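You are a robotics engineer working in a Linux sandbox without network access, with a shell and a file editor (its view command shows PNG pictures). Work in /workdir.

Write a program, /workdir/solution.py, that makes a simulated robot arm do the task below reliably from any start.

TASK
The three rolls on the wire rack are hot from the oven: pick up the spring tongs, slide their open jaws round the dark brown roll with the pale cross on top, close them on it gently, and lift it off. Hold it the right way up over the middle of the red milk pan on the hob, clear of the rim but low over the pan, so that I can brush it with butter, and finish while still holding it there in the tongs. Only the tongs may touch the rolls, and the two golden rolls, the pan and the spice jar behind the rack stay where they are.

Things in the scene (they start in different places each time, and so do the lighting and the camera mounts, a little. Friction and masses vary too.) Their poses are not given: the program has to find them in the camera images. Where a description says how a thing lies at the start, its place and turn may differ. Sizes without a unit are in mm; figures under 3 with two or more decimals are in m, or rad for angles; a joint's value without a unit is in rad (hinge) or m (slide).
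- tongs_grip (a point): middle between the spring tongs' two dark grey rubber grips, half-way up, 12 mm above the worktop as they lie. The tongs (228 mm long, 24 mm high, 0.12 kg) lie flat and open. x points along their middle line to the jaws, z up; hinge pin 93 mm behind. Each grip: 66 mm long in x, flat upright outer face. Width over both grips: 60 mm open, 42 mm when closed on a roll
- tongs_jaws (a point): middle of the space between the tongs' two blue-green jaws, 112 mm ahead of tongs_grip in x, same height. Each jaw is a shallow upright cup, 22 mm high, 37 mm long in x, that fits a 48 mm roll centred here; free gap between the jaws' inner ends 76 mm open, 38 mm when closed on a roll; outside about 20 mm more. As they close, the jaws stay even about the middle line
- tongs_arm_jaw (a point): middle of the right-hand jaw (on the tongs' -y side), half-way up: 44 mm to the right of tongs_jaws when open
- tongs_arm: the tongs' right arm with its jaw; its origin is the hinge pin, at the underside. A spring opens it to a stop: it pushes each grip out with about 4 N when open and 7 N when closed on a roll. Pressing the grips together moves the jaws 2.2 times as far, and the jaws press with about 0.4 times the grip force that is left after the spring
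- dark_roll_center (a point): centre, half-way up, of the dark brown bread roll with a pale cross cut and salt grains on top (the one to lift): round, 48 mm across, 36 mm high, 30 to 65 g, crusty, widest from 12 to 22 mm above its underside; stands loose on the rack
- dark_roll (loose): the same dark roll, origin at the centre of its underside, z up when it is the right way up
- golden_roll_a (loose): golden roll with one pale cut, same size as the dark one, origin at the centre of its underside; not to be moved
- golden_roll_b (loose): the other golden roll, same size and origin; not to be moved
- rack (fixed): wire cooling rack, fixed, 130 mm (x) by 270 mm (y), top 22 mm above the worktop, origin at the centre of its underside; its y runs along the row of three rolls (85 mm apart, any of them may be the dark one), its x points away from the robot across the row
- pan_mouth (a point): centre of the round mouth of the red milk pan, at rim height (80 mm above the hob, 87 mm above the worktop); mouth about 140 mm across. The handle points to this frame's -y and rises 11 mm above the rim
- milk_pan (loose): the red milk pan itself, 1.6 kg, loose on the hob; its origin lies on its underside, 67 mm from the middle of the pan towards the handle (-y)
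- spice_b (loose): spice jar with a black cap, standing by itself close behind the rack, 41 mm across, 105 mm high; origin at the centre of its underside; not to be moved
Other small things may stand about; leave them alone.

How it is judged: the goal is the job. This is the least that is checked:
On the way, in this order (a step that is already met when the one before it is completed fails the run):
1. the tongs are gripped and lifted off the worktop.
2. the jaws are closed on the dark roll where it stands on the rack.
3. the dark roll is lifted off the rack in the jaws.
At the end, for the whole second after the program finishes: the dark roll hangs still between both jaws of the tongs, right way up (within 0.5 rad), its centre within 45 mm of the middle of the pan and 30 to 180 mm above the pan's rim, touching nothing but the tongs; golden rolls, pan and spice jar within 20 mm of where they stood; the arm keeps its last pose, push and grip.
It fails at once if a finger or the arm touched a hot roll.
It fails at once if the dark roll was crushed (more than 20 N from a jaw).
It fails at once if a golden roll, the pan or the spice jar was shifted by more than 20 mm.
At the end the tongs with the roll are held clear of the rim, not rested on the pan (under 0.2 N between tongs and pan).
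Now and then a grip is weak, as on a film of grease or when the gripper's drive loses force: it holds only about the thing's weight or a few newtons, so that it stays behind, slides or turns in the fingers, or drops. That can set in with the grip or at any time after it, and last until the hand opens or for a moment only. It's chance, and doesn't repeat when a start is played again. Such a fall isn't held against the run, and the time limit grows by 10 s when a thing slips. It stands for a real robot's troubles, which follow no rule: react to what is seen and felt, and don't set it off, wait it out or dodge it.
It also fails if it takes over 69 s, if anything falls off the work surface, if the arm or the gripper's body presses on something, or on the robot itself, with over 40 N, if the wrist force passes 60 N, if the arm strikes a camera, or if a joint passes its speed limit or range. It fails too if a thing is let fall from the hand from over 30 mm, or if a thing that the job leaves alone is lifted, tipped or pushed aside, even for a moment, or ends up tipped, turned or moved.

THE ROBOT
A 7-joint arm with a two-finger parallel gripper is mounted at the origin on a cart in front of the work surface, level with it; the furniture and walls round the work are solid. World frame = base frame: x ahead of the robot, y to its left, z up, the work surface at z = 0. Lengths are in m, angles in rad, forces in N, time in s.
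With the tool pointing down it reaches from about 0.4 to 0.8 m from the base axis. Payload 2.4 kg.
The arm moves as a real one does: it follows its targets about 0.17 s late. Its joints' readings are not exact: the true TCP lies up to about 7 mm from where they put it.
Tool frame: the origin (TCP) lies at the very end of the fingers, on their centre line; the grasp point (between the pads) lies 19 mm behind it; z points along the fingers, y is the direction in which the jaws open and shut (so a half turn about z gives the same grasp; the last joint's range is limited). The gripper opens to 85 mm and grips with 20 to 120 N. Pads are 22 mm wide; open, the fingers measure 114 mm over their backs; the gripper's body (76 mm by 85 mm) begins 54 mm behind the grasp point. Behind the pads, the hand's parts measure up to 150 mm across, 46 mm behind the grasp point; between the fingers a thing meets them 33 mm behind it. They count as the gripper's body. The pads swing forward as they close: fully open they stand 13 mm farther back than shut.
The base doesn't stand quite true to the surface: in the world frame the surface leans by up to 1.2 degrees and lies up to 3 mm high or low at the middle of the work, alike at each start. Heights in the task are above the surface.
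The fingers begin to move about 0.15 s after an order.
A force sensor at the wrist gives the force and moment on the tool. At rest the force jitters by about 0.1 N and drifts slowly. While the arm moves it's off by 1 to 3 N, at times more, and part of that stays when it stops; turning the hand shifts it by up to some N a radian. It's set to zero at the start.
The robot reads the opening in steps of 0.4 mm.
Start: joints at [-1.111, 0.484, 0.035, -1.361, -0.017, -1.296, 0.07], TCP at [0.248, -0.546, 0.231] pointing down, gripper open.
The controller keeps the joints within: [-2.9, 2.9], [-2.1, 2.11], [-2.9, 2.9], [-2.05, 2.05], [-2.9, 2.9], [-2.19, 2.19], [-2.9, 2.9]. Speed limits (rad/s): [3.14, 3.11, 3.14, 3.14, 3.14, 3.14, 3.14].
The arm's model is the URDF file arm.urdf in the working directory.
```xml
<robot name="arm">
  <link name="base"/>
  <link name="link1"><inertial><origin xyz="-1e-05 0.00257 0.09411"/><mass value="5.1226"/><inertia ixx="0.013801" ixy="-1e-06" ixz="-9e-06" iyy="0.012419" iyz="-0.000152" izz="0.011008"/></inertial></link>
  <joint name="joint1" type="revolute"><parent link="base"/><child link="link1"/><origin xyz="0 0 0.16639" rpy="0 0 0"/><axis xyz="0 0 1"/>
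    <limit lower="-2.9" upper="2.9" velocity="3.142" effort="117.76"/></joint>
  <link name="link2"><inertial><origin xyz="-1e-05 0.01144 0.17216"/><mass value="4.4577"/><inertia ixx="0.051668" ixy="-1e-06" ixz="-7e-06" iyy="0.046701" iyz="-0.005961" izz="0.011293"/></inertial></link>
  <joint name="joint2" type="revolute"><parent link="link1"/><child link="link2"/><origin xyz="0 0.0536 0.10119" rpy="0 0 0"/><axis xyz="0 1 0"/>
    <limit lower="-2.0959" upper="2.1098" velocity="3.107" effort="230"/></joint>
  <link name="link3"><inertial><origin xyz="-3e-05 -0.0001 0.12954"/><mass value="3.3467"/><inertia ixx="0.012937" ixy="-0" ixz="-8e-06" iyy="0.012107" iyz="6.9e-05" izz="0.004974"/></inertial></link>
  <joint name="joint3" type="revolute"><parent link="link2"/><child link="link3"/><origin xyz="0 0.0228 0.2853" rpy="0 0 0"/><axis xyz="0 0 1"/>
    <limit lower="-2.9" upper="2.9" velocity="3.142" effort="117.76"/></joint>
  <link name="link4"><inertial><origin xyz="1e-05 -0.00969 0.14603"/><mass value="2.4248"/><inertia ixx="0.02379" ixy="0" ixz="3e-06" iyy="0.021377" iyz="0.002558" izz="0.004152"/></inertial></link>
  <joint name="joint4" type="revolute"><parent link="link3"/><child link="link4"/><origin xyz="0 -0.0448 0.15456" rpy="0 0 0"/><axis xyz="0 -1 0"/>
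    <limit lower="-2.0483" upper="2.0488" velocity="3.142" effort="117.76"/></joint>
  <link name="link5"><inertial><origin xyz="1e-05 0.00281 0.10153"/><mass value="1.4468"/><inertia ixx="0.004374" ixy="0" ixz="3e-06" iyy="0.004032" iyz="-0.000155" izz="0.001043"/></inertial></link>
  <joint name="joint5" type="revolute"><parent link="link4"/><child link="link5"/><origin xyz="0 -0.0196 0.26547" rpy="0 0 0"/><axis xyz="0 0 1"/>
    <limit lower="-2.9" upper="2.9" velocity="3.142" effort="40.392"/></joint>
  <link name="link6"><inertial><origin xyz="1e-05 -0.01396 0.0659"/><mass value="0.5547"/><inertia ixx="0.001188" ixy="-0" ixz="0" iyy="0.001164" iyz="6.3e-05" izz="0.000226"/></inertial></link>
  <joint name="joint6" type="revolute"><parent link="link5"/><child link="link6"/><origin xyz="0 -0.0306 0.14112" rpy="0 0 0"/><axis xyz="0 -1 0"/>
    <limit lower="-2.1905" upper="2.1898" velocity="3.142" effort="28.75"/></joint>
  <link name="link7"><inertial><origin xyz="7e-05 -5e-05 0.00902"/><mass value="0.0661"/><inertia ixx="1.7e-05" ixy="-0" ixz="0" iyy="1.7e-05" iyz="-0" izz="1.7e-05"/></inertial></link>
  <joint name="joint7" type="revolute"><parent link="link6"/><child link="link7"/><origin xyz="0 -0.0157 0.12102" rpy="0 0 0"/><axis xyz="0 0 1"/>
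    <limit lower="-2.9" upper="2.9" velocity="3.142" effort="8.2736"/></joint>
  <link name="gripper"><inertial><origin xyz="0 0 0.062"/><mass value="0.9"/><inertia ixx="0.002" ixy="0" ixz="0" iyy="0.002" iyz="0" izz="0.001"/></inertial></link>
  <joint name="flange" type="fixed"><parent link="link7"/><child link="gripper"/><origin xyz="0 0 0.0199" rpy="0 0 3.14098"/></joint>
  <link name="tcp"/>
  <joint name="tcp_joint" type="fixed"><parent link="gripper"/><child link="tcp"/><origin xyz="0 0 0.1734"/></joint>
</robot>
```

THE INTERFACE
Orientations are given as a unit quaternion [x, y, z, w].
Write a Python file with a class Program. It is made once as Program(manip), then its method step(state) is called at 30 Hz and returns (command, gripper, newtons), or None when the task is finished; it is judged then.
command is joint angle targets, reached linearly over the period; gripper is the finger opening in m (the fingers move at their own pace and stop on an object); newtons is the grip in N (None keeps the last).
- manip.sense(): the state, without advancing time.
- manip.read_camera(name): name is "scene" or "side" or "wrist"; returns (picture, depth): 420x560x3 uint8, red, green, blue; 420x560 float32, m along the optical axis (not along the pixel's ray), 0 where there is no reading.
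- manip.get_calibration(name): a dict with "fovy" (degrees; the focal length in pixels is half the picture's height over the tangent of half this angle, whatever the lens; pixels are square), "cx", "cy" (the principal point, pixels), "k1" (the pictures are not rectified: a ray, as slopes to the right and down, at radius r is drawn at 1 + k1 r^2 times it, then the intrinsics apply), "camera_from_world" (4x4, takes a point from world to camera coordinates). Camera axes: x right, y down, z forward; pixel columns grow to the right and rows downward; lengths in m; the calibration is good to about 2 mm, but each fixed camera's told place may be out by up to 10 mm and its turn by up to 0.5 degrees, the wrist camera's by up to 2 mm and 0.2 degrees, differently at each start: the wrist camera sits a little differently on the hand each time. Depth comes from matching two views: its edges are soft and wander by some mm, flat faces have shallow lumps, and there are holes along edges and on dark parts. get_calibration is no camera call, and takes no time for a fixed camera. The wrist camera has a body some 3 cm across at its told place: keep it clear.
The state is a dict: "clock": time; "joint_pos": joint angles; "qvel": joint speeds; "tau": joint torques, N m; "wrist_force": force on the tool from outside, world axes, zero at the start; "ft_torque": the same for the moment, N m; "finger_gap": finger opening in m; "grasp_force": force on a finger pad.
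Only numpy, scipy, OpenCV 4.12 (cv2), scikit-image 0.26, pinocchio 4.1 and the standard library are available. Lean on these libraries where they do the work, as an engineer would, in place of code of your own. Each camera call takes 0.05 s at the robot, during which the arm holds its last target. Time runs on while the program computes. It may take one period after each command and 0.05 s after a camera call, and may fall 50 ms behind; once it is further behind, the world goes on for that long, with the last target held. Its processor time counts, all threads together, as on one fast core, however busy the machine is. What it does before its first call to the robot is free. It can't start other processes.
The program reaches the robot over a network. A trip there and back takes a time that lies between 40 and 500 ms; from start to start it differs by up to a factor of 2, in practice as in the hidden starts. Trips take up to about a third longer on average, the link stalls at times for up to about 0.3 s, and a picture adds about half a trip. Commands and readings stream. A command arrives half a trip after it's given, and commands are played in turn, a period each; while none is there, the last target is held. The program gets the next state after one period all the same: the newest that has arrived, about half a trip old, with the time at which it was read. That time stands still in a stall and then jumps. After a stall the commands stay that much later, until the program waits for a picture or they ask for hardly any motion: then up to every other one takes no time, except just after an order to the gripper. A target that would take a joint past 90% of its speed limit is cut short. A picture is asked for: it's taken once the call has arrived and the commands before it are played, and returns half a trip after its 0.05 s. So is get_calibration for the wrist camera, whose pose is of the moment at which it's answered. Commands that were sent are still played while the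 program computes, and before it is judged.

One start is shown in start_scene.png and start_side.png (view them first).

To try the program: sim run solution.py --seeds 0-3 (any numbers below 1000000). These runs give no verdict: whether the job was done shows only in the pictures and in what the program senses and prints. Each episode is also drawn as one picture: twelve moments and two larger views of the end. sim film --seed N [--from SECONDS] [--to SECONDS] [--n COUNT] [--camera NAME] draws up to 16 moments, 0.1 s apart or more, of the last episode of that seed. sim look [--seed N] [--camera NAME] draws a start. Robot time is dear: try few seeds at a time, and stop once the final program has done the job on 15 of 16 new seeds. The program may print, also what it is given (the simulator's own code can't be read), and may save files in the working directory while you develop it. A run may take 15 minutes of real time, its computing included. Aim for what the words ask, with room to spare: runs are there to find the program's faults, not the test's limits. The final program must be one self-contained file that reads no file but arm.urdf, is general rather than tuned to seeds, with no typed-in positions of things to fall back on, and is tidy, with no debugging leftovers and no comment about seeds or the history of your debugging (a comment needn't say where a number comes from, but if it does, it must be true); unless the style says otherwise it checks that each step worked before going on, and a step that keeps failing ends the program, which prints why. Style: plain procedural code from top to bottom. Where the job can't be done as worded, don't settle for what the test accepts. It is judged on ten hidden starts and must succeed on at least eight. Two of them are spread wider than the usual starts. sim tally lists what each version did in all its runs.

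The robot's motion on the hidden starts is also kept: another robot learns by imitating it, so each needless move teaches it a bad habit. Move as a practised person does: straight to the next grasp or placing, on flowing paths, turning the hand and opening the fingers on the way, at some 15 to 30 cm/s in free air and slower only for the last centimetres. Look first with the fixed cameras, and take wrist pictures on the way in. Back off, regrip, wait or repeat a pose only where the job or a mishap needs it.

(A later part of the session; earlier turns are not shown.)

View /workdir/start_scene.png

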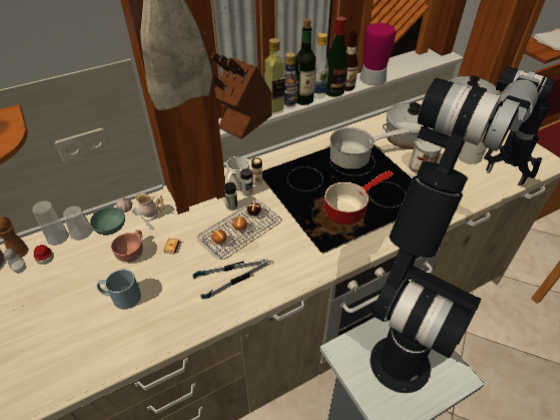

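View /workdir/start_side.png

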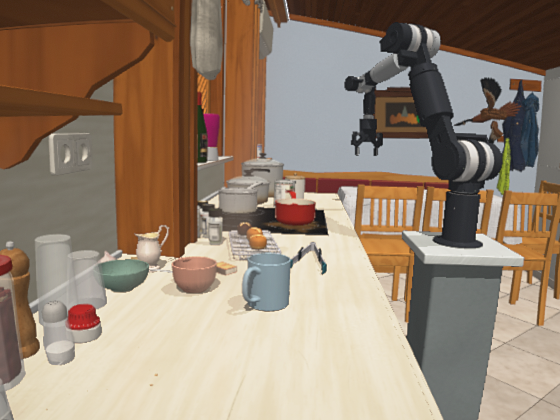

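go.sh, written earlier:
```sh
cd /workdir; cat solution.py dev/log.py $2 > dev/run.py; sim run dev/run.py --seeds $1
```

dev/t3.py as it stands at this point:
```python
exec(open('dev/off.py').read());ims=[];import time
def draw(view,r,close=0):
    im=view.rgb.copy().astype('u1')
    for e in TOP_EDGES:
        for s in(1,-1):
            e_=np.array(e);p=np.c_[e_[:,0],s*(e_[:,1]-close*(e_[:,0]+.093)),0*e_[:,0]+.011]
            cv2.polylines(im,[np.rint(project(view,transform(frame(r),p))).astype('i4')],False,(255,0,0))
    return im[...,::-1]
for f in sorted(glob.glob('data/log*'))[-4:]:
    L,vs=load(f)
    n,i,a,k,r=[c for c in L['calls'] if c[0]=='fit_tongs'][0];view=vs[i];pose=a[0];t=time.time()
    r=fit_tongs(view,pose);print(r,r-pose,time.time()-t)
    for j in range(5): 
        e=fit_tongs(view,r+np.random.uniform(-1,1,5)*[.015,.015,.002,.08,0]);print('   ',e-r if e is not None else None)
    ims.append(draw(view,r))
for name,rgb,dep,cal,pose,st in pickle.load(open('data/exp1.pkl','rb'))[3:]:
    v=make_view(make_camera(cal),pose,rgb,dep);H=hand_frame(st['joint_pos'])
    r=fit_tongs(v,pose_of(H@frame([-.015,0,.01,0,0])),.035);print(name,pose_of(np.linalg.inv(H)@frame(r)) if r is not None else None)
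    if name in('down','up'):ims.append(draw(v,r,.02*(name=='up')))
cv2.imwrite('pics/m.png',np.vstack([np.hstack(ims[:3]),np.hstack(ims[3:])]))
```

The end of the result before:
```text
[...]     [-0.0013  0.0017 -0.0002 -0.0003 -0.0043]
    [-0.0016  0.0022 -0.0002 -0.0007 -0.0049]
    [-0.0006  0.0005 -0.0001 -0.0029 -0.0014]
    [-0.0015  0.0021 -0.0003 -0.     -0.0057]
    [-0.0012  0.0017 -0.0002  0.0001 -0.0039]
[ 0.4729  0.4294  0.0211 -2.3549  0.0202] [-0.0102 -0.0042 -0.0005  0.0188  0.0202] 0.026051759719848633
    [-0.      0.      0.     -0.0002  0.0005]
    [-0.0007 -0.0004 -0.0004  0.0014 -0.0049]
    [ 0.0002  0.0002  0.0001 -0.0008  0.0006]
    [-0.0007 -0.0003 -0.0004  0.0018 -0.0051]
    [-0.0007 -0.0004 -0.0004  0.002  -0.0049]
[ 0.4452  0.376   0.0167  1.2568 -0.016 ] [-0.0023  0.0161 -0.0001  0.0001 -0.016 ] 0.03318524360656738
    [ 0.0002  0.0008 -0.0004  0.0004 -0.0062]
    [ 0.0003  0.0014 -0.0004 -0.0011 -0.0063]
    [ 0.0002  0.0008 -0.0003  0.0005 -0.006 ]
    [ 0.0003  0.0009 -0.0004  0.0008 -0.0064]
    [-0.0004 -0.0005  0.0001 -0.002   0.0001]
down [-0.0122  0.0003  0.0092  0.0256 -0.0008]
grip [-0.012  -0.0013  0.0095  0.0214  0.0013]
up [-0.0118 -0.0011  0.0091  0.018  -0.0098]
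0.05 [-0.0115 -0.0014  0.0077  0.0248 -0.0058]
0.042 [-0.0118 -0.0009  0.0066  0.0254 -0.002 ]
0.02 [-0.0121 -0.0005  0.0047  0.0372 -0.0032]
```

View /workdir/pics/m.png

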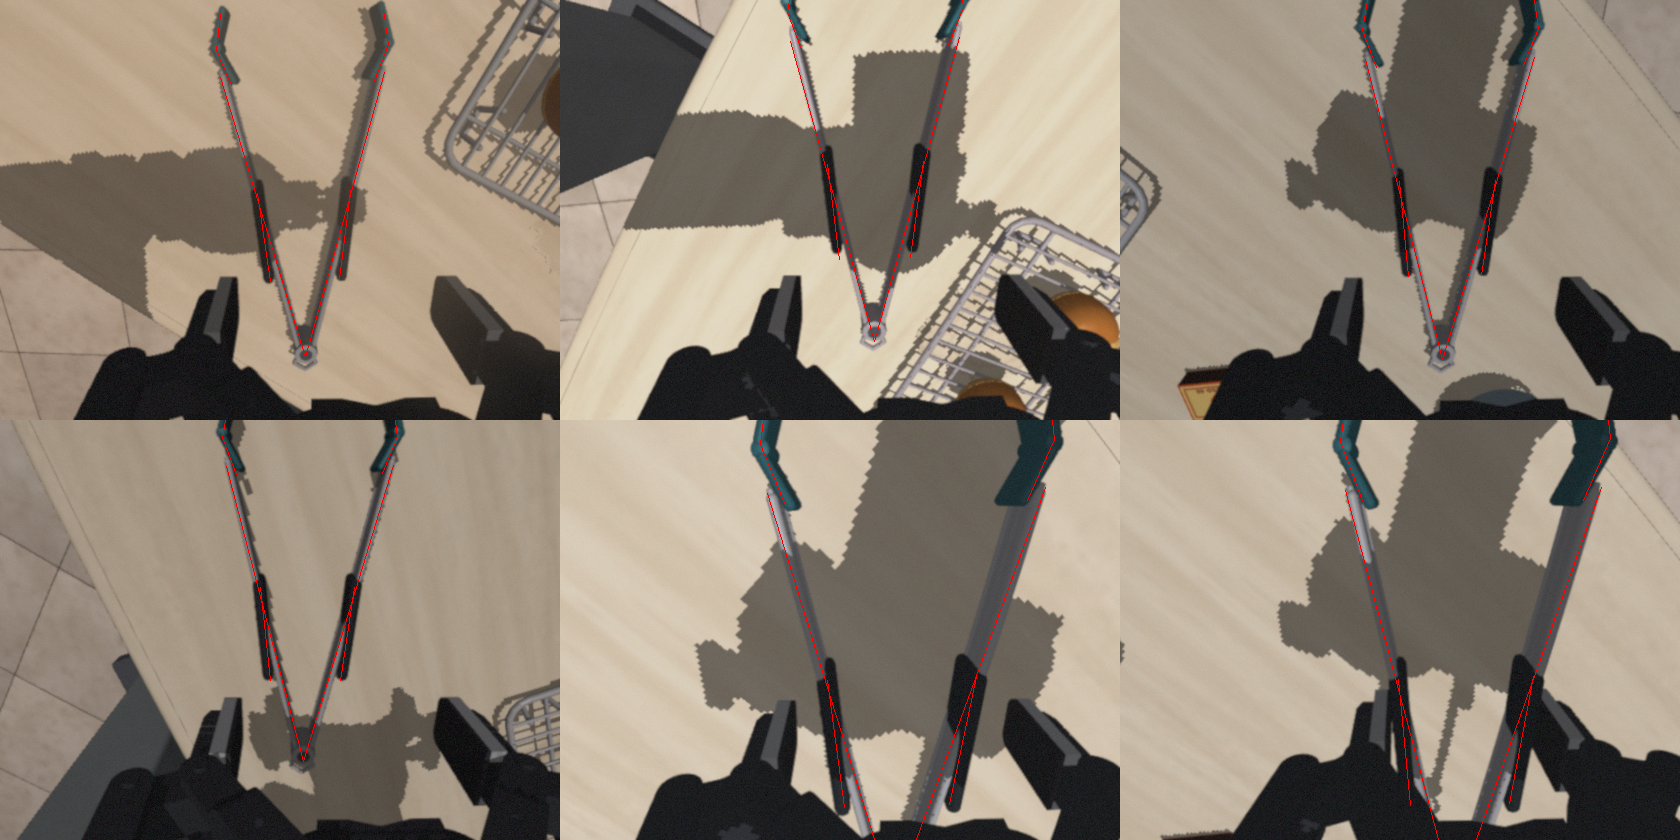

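```bash
cd /workdir; sh dev/go.sh 0-7 | grep -v drawn
```

```text
seed 0: ran (19.42 s, 0.12 s of it while the program computed)
  peaks (forces smoothed over 0.04 s; joint_speed as a share of its limit): {'wrist_N': 9.28, 'joint_speed': 0.63}
  printed:
    0.0 find_tongs [ 0.472   0.428   0.0086 -2.3736  0.    ] from   0.072s
    0.0 fit_rim [ 0.6071 -0.2278  0.0709] from [ 0.6014 -0.2395  0.0709]  0.008s
    4.17 fit_roll [0.6446 0.2479 0.0482] from [0.6387 0.2395 0.032 ]  0.012s
    5.78 fit_tongs [ 0.4732  0.4288  0.0211 -2.3614  0.0181] from [ 0.4779  0.4364  0.0218 -2.3736  0.    ]  0.024s
    7.67 choose_heading 0.18358949925353052 from   0.004s
    10.9 fit_tongs [ 0.4843  0.2165  0.0596  0.1932 -0.0307] from [0.4796 0.2168 0.063  0.1836 0.0012] [-0.0104 -0.0011  0.0067  0.0096 -0.0319] 0.032s
    13.08 choose_heading -0.3436457816010595 from   0.002s
    16.18 fit_tongs None from [ 0.5073 -0.1808  0.1421 -0.3428 -0.0001]  0.036s
    stopped: the tongs have turned in the fingers
    log 25991.03 gap 0.041496 f 24.7 [-1.0979  0.3064 -1.5333]
seed 1: ran (17.47 s, 0.13 s of it while the program computed)
  peaks (forces smoothed over 0.04 s; joint_speed as a share of its limit): {'wrist_N': 7.43, 'joint_speed': 0.31}
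  printed:
    0.0 find_tongs [0.448  0.336  0.0115 0.6981 0.    ] from   0.076s
    0.0 fit_rim [ 0.6021 -0.1868  0.0788] from [ 0.5987 -0.1889  0.0788]  0.010s
    3.69 fit_roll [0.6187 0.1908 0.0469] from [0.6163 0.1904 0.0376]  0.012s
    5.22 fit_tongs [ 0.4546  0.341   0.0179  0.728  -0.0196] from [0.4504 0.3364 0.0183 0.6981 0.    ]  0.032s
    7.08 choose_heading -0.3004104787750824 from   0.006s
    9.27 fit_tongs [ 0.4614  0.2408  0.0601 -0.2962 -0.0263] from [ 0.4593  0.2404  0.0618 -0.3005 -0.    ] [-0.0131  0.001   0.0083  0.0043 -0.0263] 0.032s
    11.44 choose_heading -0.2989870245480086 from   0.000s
    14.38 fit_tongs None from [ 0.4971 -0.1526  0.1432 -0.2995  0.0001]  0.040s
    stopped: the tongs have turned in the fingers
    log 25990.26 gap 0.04186 f 23.3 [ 0.4022  0.5409 -1.6791]
seed 2: ran (17.88 s, 0.12 s of it while the program computed)
  peaks (forces smoothed over 0.04 s; joint_speed as a share of its limit): {'wrist_N': 6.8, 'joint_speed': 0.29}
  printed:
    0.0 find_tongs [0.432  0.376  0.0112 1.2566 0.    ] from   0.067s
    0.0 fit_rim [ 0.6307 -0.165   0.0779] from [ 0.63   -0.1672  0.0779]  0.010s
    3.92 fit_roll [0.6457 0.2392 0.0462] from [0.6381 0.2535 0.0377]  0.012s
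    5.47 fit_tongs [ 0.4457  0.3765  0.0169  1.2572 -0.0184] from [0.4397 0.3617 0.0169 1.2566 0.    ]  0.038s
    7.41 choose_heading 0.07737543348086773 from   0.004s
    9.62 fit_tongs [ 0.4827  0.2265  0.0602  0.0651 -0.0239] from [ 0.4793  0.2264  0.0611  0.0774 -0.0001] [-0.0116 -0.0001  0.0091 -0.0123 -0.0237] 0.028s
    11.86 choose_heading -0.2738746713492606 from   0.003s
    14.82 fit_tongs None from [ 0.5302 -0.1482  0.1415 -0.2734  0.0002]  0.036s
    stopped: the tongs have turned in the fingers
    log 25991.70 gap 0.041496 f 25.1 [-0.058   0.5005 -1.2226]
seed 3: ran (17.62 s, 0.12 s of it while the program computed)
  peaks (forces smoothed over 0.04 s; joint_speed as a share of its limit): {'wrist_N': 7.03, 'joint_speed': 0.34}
  printed:
    0.0 find_tongs [0.468  0.212  0.0084 2.1642 0.    ] from   0.068s
    0.0 fit_rim [ 0.6304 -0.1725  0.0815] from [ 0.6248 -0.18    0.0815]  0.008s
    3.32 fit_roll [0.6138 0.0615 0.0456] from [0.6161 0.0615 0.0356]  0.013s
    5.05 fit_tongs [ 0.4576  0.2238  0.017   2.1881 -0.0048] from [0.4657 0.2121 0.0173 2.1642 0.    ]  0.036s
    6.98 choose_heading 0.0499530794937179 from   0.003s
    9.94 fit_tongs [ 0.451   0.0532  0.0589  0.0489 -0.0357] from [0.447  0.0533 0.0607 0.05   0.    ] [-0.0111 -0.0003  0.0081 -0.0011 -0.0357] 0.032s
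    12.2 choose_heading -0.2678783146246736 from   0.000s
    14.35 fit_tongs None from [ 0.52   -0.142   0.1469 -0.2672 -0.0002]  0.039s
    stopped: the tongs have turned in the fingers
    log 25988.28 gap 0.041496 f 24.7 [-0.5784 -0.041  -2.0768]
seed 4: ran (18.12 s, 0.16 s of it while the program computed)
  peaks (forces smoothed over 0.04 s; joint_speed as a share of its limit): {'wrist_N': 8.0, 'joint_speed': 0.5}
  printed:
    0.0 find_tongs [ 0.448   0.38    0.0154 -1.3963  0.    ] from   0.076s
    0.0 fit_rim [ 0.6083 -0.2919  0.0846] from [ 0.6    -0.3047  0.0846]  0.009s
    3.86 fit_roll [0.6878 0.1582 0.0473] from [0.6757 0.1599 0.0411]  0.008s
    5.67 fit_tongs [ 0.4598  0.37    0.0178 -1.4071  0.0125] from [ 0.4601  0.3783  0.0186 -1.3963  0.    ]  0.032s
    7.51 choose_heading -0.23696756975646124 from   0.009s
    9.78 fit_tongs [ 0.5277  0.1969  0.0597 -0.2297 -0.0322] from [ 0.5255  0.1976  0.0626 -0.2368 -0.0005] [-0.0126 -0.0002  0.0071  0.0071 -0.0318] 0.024s
    11.9 choose_heading -0.4419716622028366 from   0.000s
    15.12 fit_tongs None from [ 0.5188 -0.2447  0.1458 -0.4426  0.0002]  0.032s
    stopped: the tongs have turned in the fingers
    log 26019.05 gap 0.041496 f 24.6 [ 0.2951 -0.0323 -1.4058]
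seed 5: ran (18.71 s, 0.16 s of it while the program computed)
  peaks (forces smoothed over 0.04 s; joint_speed as a share of its limit): {'wrist_N': 7.75, 'joint_speed': 0.35}
  printed:
    0.0 find_tongs [0.476  0.316  0.0115 1.1868 0.    ] from   0.074s
    0.0 fit_rim [ 0.5448 -0.2122  0.0833] from [ 0.5388 -0.2107  0.0833]  0.008s
    4.23 fit_roll [0.6547 0.2713 0.0461] from [0.6574 0.2708 0.0387]  0.014s
    5.63 fit_tongs [ 0.4798  0.3268  0.0153  1.2297 -0.0189] from [0.4734 0.3164 0.0155 1.1868 0.    ]  0.028s
    7.62 choose_heading 0.0463909480525794 from   0.004s
    9.88 fit_tongs [ 0.4906  0.2635  0.0604  0.0345 -0.0245] from [0.4879 0.2637 0.0613 0.0465 0.0002] [-0.0122 -0.0002  0.0091 -0.012  -0.0247] 0.024s
    12.19 choose_heading -0.37225934072999006 from   0.002s
    15.46 fit_tongs None from [ 0.4377 -0.1702  0.1457 -0.3719 -0.0002]  0.031s
    stopped: the tongs have turned in the fingers
    log 26021.12 gap 0.041496 f 25.0 [-0.0465 -0.2463 -1.6485]
seed 6: ran (18.38 s, 0.16 s of it while the program computed)
  peaks (forces smoothed over 0.04 s; joint_speed as a share of its limit): {'wrist_N': 8.64, 'joint_speed': 0.32}
  printed:
    0.0 find_tongs [0.4    0.304  0.0148 1.5359 0.    ] from   0.084s
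    0.0 fit_rim [ 0.6044 -0.3024  0.0843] from [ 0.6004 -0.3072  0.0843]  0.008s
    3.87 fit_roll [0.6098 0.2447 0.0484] from [0.6193 0.2502 0.043 ]  0.012s
    5.53 fit_tongs [ 0.3945  0.3114  0.018   1.54   -0.0159] from [0.3905 0.2985 0.0181 1.5359 0.    ]  0.036s
    7.31 choose_heading 0.19082403772122042 from   0.003s
    9.68 fit_tongs [ 0.4493  0.213   0.0619  0.1896 -0.0318] from [ 0.4458  0.2132  0.0635  0.1909 -0.0002] [-0.0117 -0.0009  0.0084 -0.0013 -0.0317] 0.032s
    11.83 choose_heading -0.47744966095095237 from   0.003s
    15.28 fit_tongs None from [ 0.4951 -0.255   0.1446 -0.476   0.0005]  0.036s
    stopped: the tongs have turned in the fingers
    log 26020.95 gap 0.041496 f 24.6 [-0.717   0.0823 -1.3148]
seed 7: ran (14.14 s, 0.16 s of it while the program computed)
  peaks (forces smoothed over 0.04 s; joint_speed as a share of its limit): {'wrist_N': 7.43, 'joint_speed': 0.31}
  printed:
    0.0 find_tongs [0.42   0.376  0.009  0.3491 0.    ] from   0.071s
    0.0 fit_rim [ 0.5657 -0.3198  0.0753] from [ 0.566  -0.3136  0.0753]  0.013s
    3.71 fit_roll [0.6699 0.1244 0.0461] from [0.6584 0.123  0.0333]  0.008s
    5.66 fit_tongs [ 0.4436  0.3819  0.0187  0.3261 -0.0124] from [0.4315 0.3774 0.019  0.3491 0.    ]  0.028s
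    7.59 choose_heading 1.1918212233171572 from   0.005s
    10.9 fit_tongs [ 0.6089 -0.0278  0.0698  1.1741  0.2657] from [ 0.6087 -0.0304  0.0619  1.1925 -0.0005] [-0.0125  0.0008  0.018  -0.018   0.2661] 0.024s
    stopped: the tongs have slid in the fingers
    log 26016.61 gap 0.057148000000000004 f 3.8 [-0.8294  0.5339  5.2919]
8 run
```

```bash
cd /workdir; cat > dev/sheet.py <<'E'
import sys,pickle,cv2,numpy as np
rows=[]
for t in sys.argv[1:]:
    L=pickle.load(open(f'data/log{t}.pkl','rb'));ims=[v[2][...,::-1] for v in L['views']][1:]
    ims=[cv2.resize(i,None,fx=.7,fy=.7,interpolation=cv2.INTER_AREA) for i in ims]
    while len(ims)%5: ims.append(0*ims[0])
    rows+=[np.hstack(ims[i:i+5]) for i in range(0,len(ims),5) if i==0 or len(L['views'])>7]
cv2.imwrite('pics/m.png',np.vstack(rows))
E
python dev/sheet.py 25991.03 25990.26 25988.28 26019.05 26016.61; ls pics
```

View /workdir/pics/m.png

```text
film_13_0.png
film_14_0.png
film_18_0.png
film_18_1.png
film_18_2.png
film_18_3.png
film_26_0.png
film_26_1.png
film_26_2.png
film_26_3.png
film_26_4.png
film_26_5.png
film_26_6.png
film_26_7.png
m.png
w.png
```

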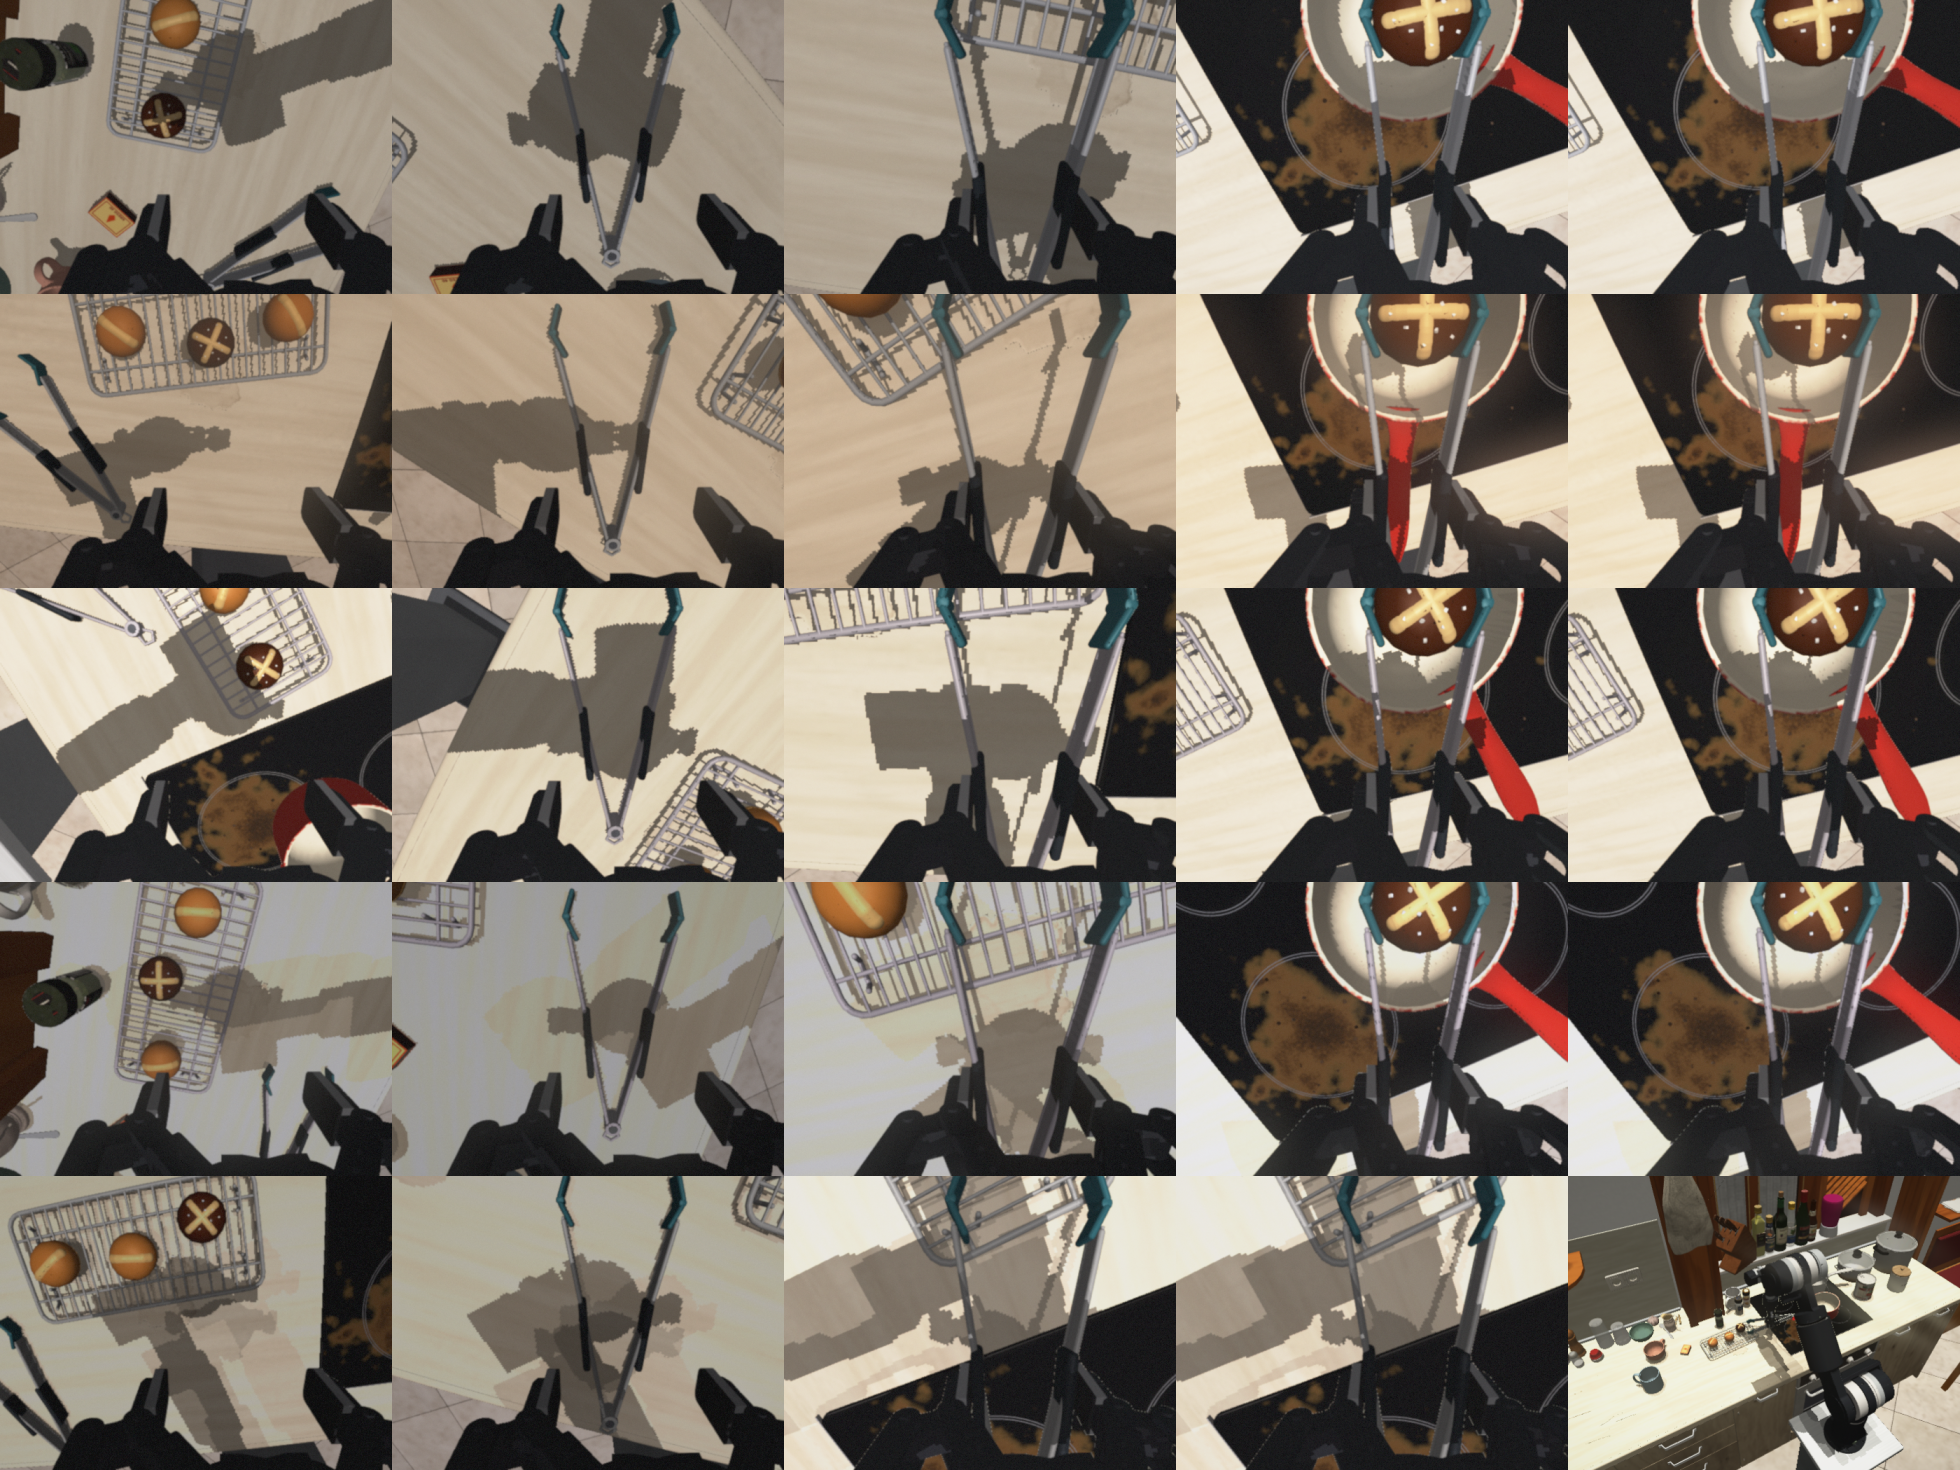

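View /workdir/pics/film_26_7.png

```bash
cd /workdir; cat > dev/st.py <<'E'
exec(open('dev/off.py').read())
L=pickle.load(open(f'data/log{sys.argv[1]}.pkl','rb'));a,b,n=map(float,sys.argv[2:5])
for s,o in L['states'][::int(n)]:
    if o and a<s['clock']<b: print(f"{s['clock']:.2f}",pose_of(hand_frame(s['joint_pos'])),f"cmd z {hand_frame(o[0])[2,3]:.4f} g {o[1]:.4f} | {s['finger_gap']:.4f} {s['grasp_force']:.1f}",s['wrist_force'].round(1),s['ft_torque'].round(3))
E
python dev/st.py 26016.61 9.5 11.5 3;echo; python dev/st.py 25990.26 6.3 13 3
```

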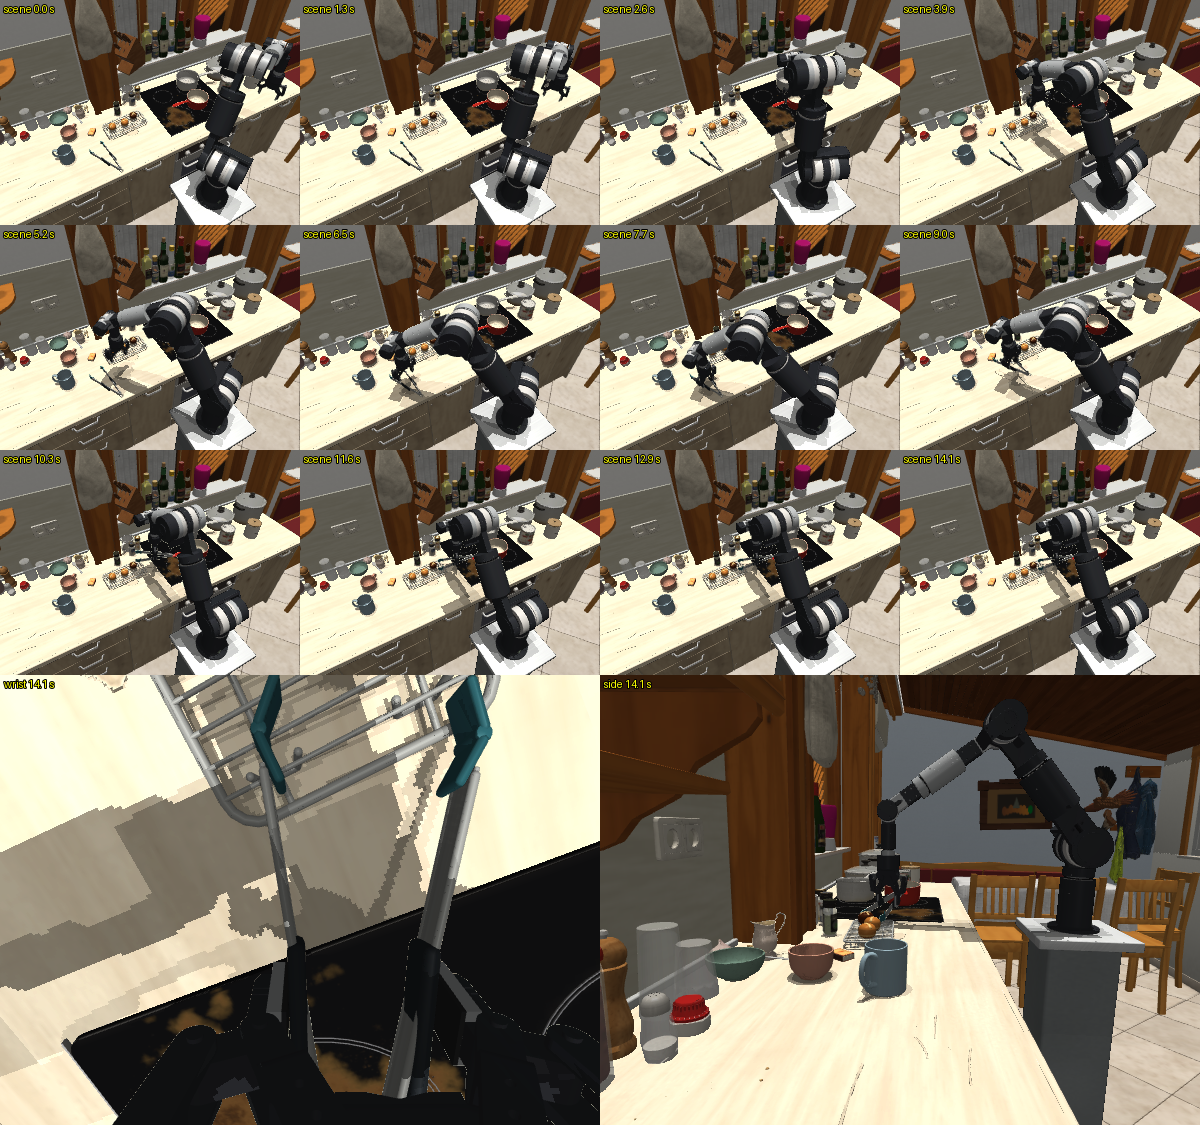

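```text
9.60 [ 0.536   0.1774  0.1201  0.7654 -0.0017] cmd z 0.1183 g 0.0570 | 0.0571 3.7 [-1.2  1.9 -0.6] [ 0.045 -0.022  0.014]
9.69 [ 0.5442  0.1536  0.1202  0.815  -0.0025] cmd z 0.1183 g 0.0570 | 0.0571 3.7 [-0.6  0.8 -1.4] [0.031 0.014 0.015]
9.80 [ 0.5547  0.1257  0.1206  0.8736 -0.003 ] cmd z 0.1183 g 0.0570 | 0.0571 3.7 [-1.2  0.3 -1.7] [ 0.019 -0.007  0.006]
9.90 [ 0.5642  0.1     0.1206  0.9277 -0.0029] cmd z 0.1181 g 0.0570 | 0.0571 3.7 [ 0.2 -0.8 -1.4] [0.008 0.004 0.006]
10.00 [ 0.5737  0.0742  0.1206  0.9818 -0.0026] cmd z 0.1154 g 0.0570 | 0.0571 3.7 [-0.   1.  -1.3] [0.018 0.001 0.013]
10.08 [ 0.5816  0.0527  0.1206  1.0269 -0.0023] cmd z 0.1072 g 0.0570 | 0.0571 3.7 [-0.5  0.2 -2.7] [0.009 0.011 0.012]
10.20 [ 0.5927  0.023   0.1205  1.0884 -0.002 ] cmd z 0.0941 g 0.0570 | 0.0571 3.7 [-1.2 -0.3 -2. ] [-0.003 -0.001  0.03 ]
10.29 [ 0.6007  0.0019  0.119   1.1296 -0.002 ] cmd z 0.0797 g 0.0570 | 0.0571 3.7 [-1.1  0.4 -0.6] [-0.051 -0.019  0.017]
10.40 [ 0.6068 -0.015   0.113   1.1622 -0.001 ] cmd z 0.0658 g 0.0570 | 0.0571 3.7 [-1.4 -2.7  0.4] [-0.086 -0.008  0.02 ]
10.50 [ 0.6102 -0.0199  0.1023  1.1799 -0.0019] cmd z 0.0556 g 0.0570 | 0.0571 3.7 [-0.7 -1.2 -0.6] [-0.051  0.017  0.006]
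10.60 [ 0.6129 -0.0204  0.0889  1.1882 -0.0019] cmd z 0.0513 g 0.0570 | 0.0571 3.7 [-0.5 -0.5 -0.2] [-0.006 -0.01  -0.004]
10.70 [ 0.613  -0.0196  0.074   1.191  -0.0002] cmd z 0.0506 g 0.0570 | 0.0571 3.7 [-2.1  0.6 -0.9] [-0.041  0.007  0.012]
10.80 [ 0.6128 -0.0179  0.0616  1.1922  0.0004] cmd z 0.0506 g 0.0570 | 0.0571 3.7 [-2.4  0.2  4. ] [0.08  0.083 0.007]
10.90 [ 0.614  -0.0167  0.0555  1.1928 -0.0005] cmd z 0.0506 g 0.0570 | 0.0571 3.8 [-0.7  1.2  5.7] [ 0.237  0.012 -0.02 ]
11.22 [ 0.6143 -0.0165  0.0518  1.1925 -0.0006] cmd z 0.0506 g 0.0570 | 0.0571 3.8 [-1.1  0.7  5.5] [ 0.205  0.066 -0.011]
11.32 [ 0.6144 -0.0165  0.0518  1.1925 -0.0007] cmd z 0.0506 g 0.0570 | 0.0571 3.8 [-1.1  0.7  5.4] [ 0.207  0.087 -0.02 ]
11.37 [ 0.6144 -0.0165  0.0518  1.1925 -0.0007] cmd z 0.0506 g 0.0570 | 0.0571 3.8 [-1.1  0.7  5.4] [ 0.211  0.078 -0.019]
11.37 [ 0.6144 -0.0165  0.0518  1.1925 -0.0007] cmd z 0.0506 g 0.0570 | 0.0571 3.8 [-1.1  0.7  5.4] [ 0.211  0.078 -0.019]

6.35 [ 0.4658  0.351   0.0321  0.7266 -0.0177] cmd z 0.0116 g 0.0800 | 0.0801 0.0 [-0.5  1.  -0.7] [0.002 0.006 0.017]
6.45 [ 0.4659  0.3511  0.0245  0.7276 -0.0192] cmd z 0.0086 g 0.0800 | 0.0801 0.0 [ 0.5  1.2 -0.3] [ 0.039 -0.     0.021]
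6.57 [ 0.4659  0.3511  0.0168  0.7279 -0.0197] cmd z 0.0079 g 0.0800 | 0.0801 0.0 [ 0.   1.8 -0. ] [0.015 0.001 0.004]
6.67 [ 0.4658  0.3509  0.0118  0.7279 -0.0192] cmd z 0.0079 g 0.0570 | 0.0801 0.0 [-0.2  1.1  0.4] [0.026 0.001 0.019]
6.77 [ 0.4657  0.3509  0.0093  0.728  -0.0191] cmd z 0.0079 g 0.0570 | 0.0801 0.0 [0.  1.1 0.3] [ 0.006 -0.013  0.037]
6.87 [ 0.4656  0.3508  0.0084  0.728  -0.0192] cmd z 0.0079 g 0.0570 | 0.0801 0.0 [ 0.3  1.5 -0. ] [0.007 0.009 0.011]
6.96 [ 0.4656  0.3507  0.0081  0.728  -0.0193] cmd z 0.0079 g 0.0570 | 0.0732 0.0 [0.  1.6 0.2] [ 0.003 -0.013  0.017]
7.06 [ 0.4657  0.3508  0.0082  0.7281 -0.0198] cmd z 0.0079 g 0.0570 | 0.0590 4.5 [0.  1.8 8.6] [ 0.119 -0.024  0.02 ]
7.16 [ 0.4658  0.3508  0.0082  0.7279 -0.02  ] cmd z 0.0083 g 0.0570 | 0.0571 4.2 [-0.1  1.4  7. ] [ 0.105  0.019 -0.002]
7.26 [ 0.4658  0.3508  0.0082  0.728  -0.02  ] cmd z 0.0110 g 0.0570 | 0.0571 4.3 [-0.2  1.4  7.5] [0.115 0.007 0.001]
7.35 [ 0.4658  0.3508  0.0082  0.7282 -0.0201] cmd z 0.0184 g 0.0570 | 0.0571 4.1 [0.2 1.1 6.3] [ 0.092 -0.084  0.003]
7.45 [ 0.4658  0.3507  0.0083  0.728  -0.0202] cmd z 0.0315 g 0.0570 | 0.0571 3.7 [0.7 1.3 1.3] [ 0.034 -0.077  0.026]
7.57 [ 0.4644  0.35    0.0099  0.7279 -0.0155] cmd z 0.0491 g 0.0570 | 0.0571 3.7 [-0.6  1.  -2. ] [0.017 0.01  0.022]
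7.67 [ 0.4645  0.35    0.0175  0.728  -0.0141] cmd z 0.0683 g 0.0570 | 0.0571 3.7 [-0.1 -0.  -1.9] [0.005 0.006 0.027]
7.76 [ 0.465   0.3504  0.0297  0.728  -0.0136] cmd z 0.0842 g 0.0570 | 0.0571 3.7 [ 0.2 -0.1 -0.2] [ 0.029 -0.002  0.025]
7.87 [ 0.4656  0.3508  0.0481  0.7276 -0.0113] cmd z 0.0926 g 0.0570 | 0.0571 3.7 [-0.6  1.5 -1.6] [0.024 0.005 0.019]
7.97 [ 0.466   0.3507  0.0662  0.7212 -0.0086] cmd z 0.0945 g 0.0570 | 0.0571 3.7 [ 0.8  2.  -0.6] [ 0.046 -0.01   0.014]
8.05 [ 0.4662  0.3488  0.0792  0.6963 -0.0072] cmd z 0.0946 g 0.0570 | 0.0571 3.7 [-0.8  3.  -1.4] [ 0.068 -0.013  0.029]
8.17 [ 0.4669  0.3408  0.0909  0.6144 -0.0069] cmd z 0.0946 g 0.0570 | 0.0571 3.7 [ 0.6  1.4 -0.7] [ 0.074 -0.018  0.019]
8.25 [ 0.4672  0.3312  0.0946  0.5261 -0.0067] cmd z 0.0946 g 0.0570 | 0.0571 3.7 [-0.7  1.9 -0.9] [ 0.06  -0.039  0.032]
8.37 [ 0.4661  0.3142  0.0956  0.3816 -0.0022] cmd z 0.0946 g 0.0570 | 0.0571 3.7 [-0.5  1.4 -0.3] [ 0.025 -0.026  0.017]
8.47 [ 0.4657  0.2999  0.0958  0.2512 -0.0015] cmd z 0.0940 g 0.0570 | 0.0571 3.7 [ 0.7  1.  -1.9] [ 0.011 -0.022  0.031]
8.56 [ 0.4651  0.2872  0.0959  0.1306 -0.0013] cmd z 0.0897 g 0.0570 | 0.0571 3.7 [-0.1  1.7 -1.6] [ 0.019 -0.011  0.019]
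8.66 [ 0.4648  0.2729  0.0959 -0.0015 -0.0012] cmd z 0.0796 g 0.0570 | 0.0571 3.7 [-0.6  1.2 -1.8] [ 0.03  -0.005  0.016]
8.77 [ 0.4651  0.2582  0.0949 -0.1329 -0.0017] cmd z 0.0664 g 0.0570 | 0.0571 3.7 [ 0.9  0.4 -0.8] [-0.001 -0.016  0.01 ]
8.87 [ 0.4664  0.248   0.0909 -0.2211 -0.003 ] cmd z 0.0563 g 0.0570 | 0.0571 3.7 [-0.3 -0.3 -0.4] [ 0.001 -0.011  0.015]
8.96 [ 0.4689  0.2417  0.0837 -0.2681 -0.0048] cmd z 0.0520 g 0.0570 | 0.0571 3.7 [-0.2  0.3 -0.6] [-0.029 -0.017  0.014]
9.07 [ 0.471   0.2388  0.0703 -0.2911 -0.0027] cmd z 0.0514 g 0.0570 | 0.0571 3.7 [ 0.5  0.6 -1.4] [ 0.002 -0.029  0.019]
9.15 [ 0.4717  0.2375  0.0608 -0.2963 -0.0001] cmd z 0.0514 g 0.0570 | 0.0571 3.7 [ 0.6  0.7 -1. ] [ 0.021 -0.018  0.011]
9.27 [ 0.4726  0.2363  0.0537 -0.2994  0.0012] cmd z 0.0514 g 0.0570 | 0.0571 3.7 [ 0.5  1.  -1.7] [ 0.009 -0.021  0.013]
9.57 [ 0.4737  0.2359  0.0517 -0.3005 -0.0002] cmd z 0.0510 g 0.0570 | 0.0571 3.7 [ 0.4  0.6 -1. ] [ 0.02  -0.022  0.032]
9.67 [ 0.4736  0.2359  0.0515 -0.3005 -0.0002] cmd z 0.0495 g 0.0570 | 0.0571 3.7 [ 0.5  0.8 -1.1] [ 0.036 -0.02   0.022]
9.78 [ 0.4736  0.2358  0.0509 -0.3001  0.0007] cmd z 0.0466 g 0.0570 | 0.0571 3.7 [-0.   0.8 -0.8] [ 0.009 -0.004  0.016]
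9.87 [ 0.4743  0.2355  0.0503 -0.3     0.0022] cmd z 0.0435 g 0.0570 | 0.0571 3.7 [ 0.2  0.7 -0.8] [0.025 0.006 0.019]
9.97 [ 0.4765  0.2344  0.0491 -0.3013  0.0059] cmd z 0.0415 g 0.0570 | 0.0571 3.7 [-0.4  0.6 -1.6] [0.011 0.01  0.013]
10.07 [ 0.4814  0.2329  0.0466 -0.3024  0.0121] cmd z 0.0408 g 0.0570 | 0.0571 3.7 [ 0.8  0.7 -0.9] [ 0.008 -0.021  0.002]
10.17 [ 0.4865  0.2311  0.0439 -0.3038  0.0182] cmd z 0.0408 g 0.0570 | 0.0571 3.7 [ 0.2  1.  -0.3] [ 0.013 -0.043  0.001]
10.25 [ 0.4915  0.2292  0.042  -0.3048  0.0226] cmd z 0.0408 g 0.0570 | 0.0571 3.7 [ 0.5  0.6 -0.9] [ 0.012 -0.031  0.002]
10.38 [ 0.4994  0.2265  0.0408 -0.3054  0.0255] cmd z 0.0408 g 0.0570 | 0.0571 3.7 [ 0.7  0.6 -1.1] [-0.002 -0.049  0.019]
10.47 [ 0.5055  0.2247  0.0408 -0.3052  0.0259] cmd z 0.0408 g 0.0570 | 0.0571 3.7 [ 0.6  0.6 -1.1] [ 0.006 -0.038  0.024]
10.57 [ 0.5126  0.2226  0.0408 -0.305   0.0259] cmd z 0.0408 g 0.0570 | 0.0571 3.7 [ 0.3  0.7 -1.6] [ 0.016 -0.039  0.012]
10.68 [ 0.5181  0.2209  0.0408 -0.3051  0.0259] cmd z 0.0408 g 0.0570 | 0.0571 3.7 [ 0.2  0.3 -1.2] [-0.013 -0.059  0.008]
10.77 [ 0.5214  0.2198  0.0407 -0.3053  0.026 ] cmd z 0.0408 g 0.0534 | 0.0571 3.7 [ 0.4  0.6 -1.4] [-0.009 -0.068  0.023]
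10.88 [ 0.523   0.2193  0.0407 -0.3051  0.0263] cmd z 0.0408 g 0.0499 | 0.0571 3.7 [ 0.5  0.8 -1.1] [-0.002 -0.045  0.012]
10.96 [ 0.5233  0.2192  0.0408 -0.3047  0.0264] cmd z 0.0408 g 0.0463 | 0.0564 3.7 [ 0.7  1.  -1. ] [ 0.001 -0.048  0.01 ]
11.07 [ 0.5235  0.2193  0.0409 -0.3044  0.0263] cmd z 0.0408 g 0.0427 | 0.0535 4.0 [ 0.5  0.8 -1.1] [ 0.016 -0.035  0.009]
11.17 [ 0.5236  0.2193  0.0409 -0.3044  0.0262] cmd z 0.0408 g 0.0391 | 0.0502 4.3 [ 0.8  0.5 -1.2] [ 0.019 -0.025  0.025]
11.27 [ 0.5237  0.2193  0.0409 -0.3044  0.0261] cmd z 0.0408 g 0.0356 | 0.0466 4.7 [ 0.5  0.7 -1.4] [ 0.001 -0.032  0.009]
11.37 [ 0.5236  0.2192  0.0408 -0.3045  0.0263] cmd z 0.0408 g 0.0320 | 0.0430 5.8 [ 0.6  0.7 -1.2] [ 0.012 -0.048  0.013]
11.47 [ 0.5237  0.2192  0.0407 -0.3045  0.0263] cmd z 0.0409 g 0.0320 | 0.0419 23.4 [ 0.4  0.7 -0.8] [ 0.041 -0.078  0.022]
11.57 [ 0.5237  0.2192  0.0407 -0.3046  0.0263] cmd z 0.0421 g 0.0320 | 0.0419 23.4 [ 0.7  0.7 -0.8] [ 0.019 -0.057  0.025]
11.68 [ 0.5237  0.2191  0.0407 -0.3046  0.0263] cmd z 0.0457 g 0.0320 | 0.0419 23.4 [ 0.6  0.5 -0.7] [-0.003 -0.063  0.02 ]
11.78 [ 0.5236  0.219   0.0407 -0.3042  0.0267] cmd z 0.0524 g 0.0320 | 0.0419 23.4 [ 0.9  0.9 -0.7] [ 0.018 -0.135  0.027]
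11.88 [ 0.5231  0.2189  0.0415 -0.3045  0.0283] cmd z 0.0625 g 0.0320 | 0.0419 23.3 [ 0.3  0.5 -1.8] [ 0.029 -0.009  0.017]
11.97 [ 0.5229  0.2188  0.0449 -0.3046  0.0289] cmd z 0.0759 g 0.0320 | 0.0419 23.3 [ 0.9 -0.1 -2. ] [0.016 0.005 0.012]
12.05 [ 0.5231  0.2189  0.0506 -0.3047  0.0283] cmd z 0.0902 g 0.0320 | 0.0419 23.3 [ 0.9  0.4 -2.1] [0.023 0.016 0.004]
12.17 [ 0.5234  0.219   0.0624 -0.3047  0.0274] cmd z 0.1030 g 0.0320 | 0.0419 23.3 [ 0.4  1.3 -2.6] [0.018 0.016 0.019]
12.28 [ 0.5238  0.2189  0.0766 -0.3044  0.0264] cmd z 0.1139 g 0.0320 | 0.0419 23.3 [ 0.5  1.3 -2.1] [ 0.044 -0.016  0.019]
12.38 [ 0.524   0.2167  0.0904 -0.3039  0.0256] cmd z 0.1237 g 0.0320 | 0.0419 23.3 [ 0.3  0.6 -1.8] [ 0.071 -0.013  0.003]
12.47 [ 0.5236  0.2111  0.1019 -0.302   0.0257] cmd z 0.1317 g 0.0320 | 0.0419 23.3 [-0.2  1.5 -1.1] [0.052 0.024 0.022]
12.57 [ 0.5242  0.2003  0.1136 -0.3009  0.024 ] cmd z 0.1360 g 0.0320 | 0.0419 23.3 [ 0.9  1.5 -0.7] [ 0.081 -0.025  0.029]
12.68 [ 0.5235  0.1828  0.1239 -0.3025  0.0239] cmd z 0.1369 g 0.0320 | 0.0419 23.3 [0.4 1.3 0.1] [0.023 0.009 0.005]
12.77 [ 0.5228  0.1669  0.1306 -0.3037  0.0243] cmd z 0.1370 g 0.0320 | 0.0419 23.3 [-0.4  0.  -0.4] [ 0.03  -0.     0.004]
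12.87 [ 0.5221  0.1479  0.1351 -0.3038  0.0243] cmd z 0.1370 g 0.0320 | 0.0419 23.3 [ 1.1  0.8 -1.8] [ 0.035 -0.017  0.018]
12.97 [ 0.5206  0.1252  0.1369 -0.3041  0.0261] cmd z 0.1370 g 0.0320 | 0.0419 23.3 [ 0.9  0.8 -0.5] [0.019 0.015 0.008]
```

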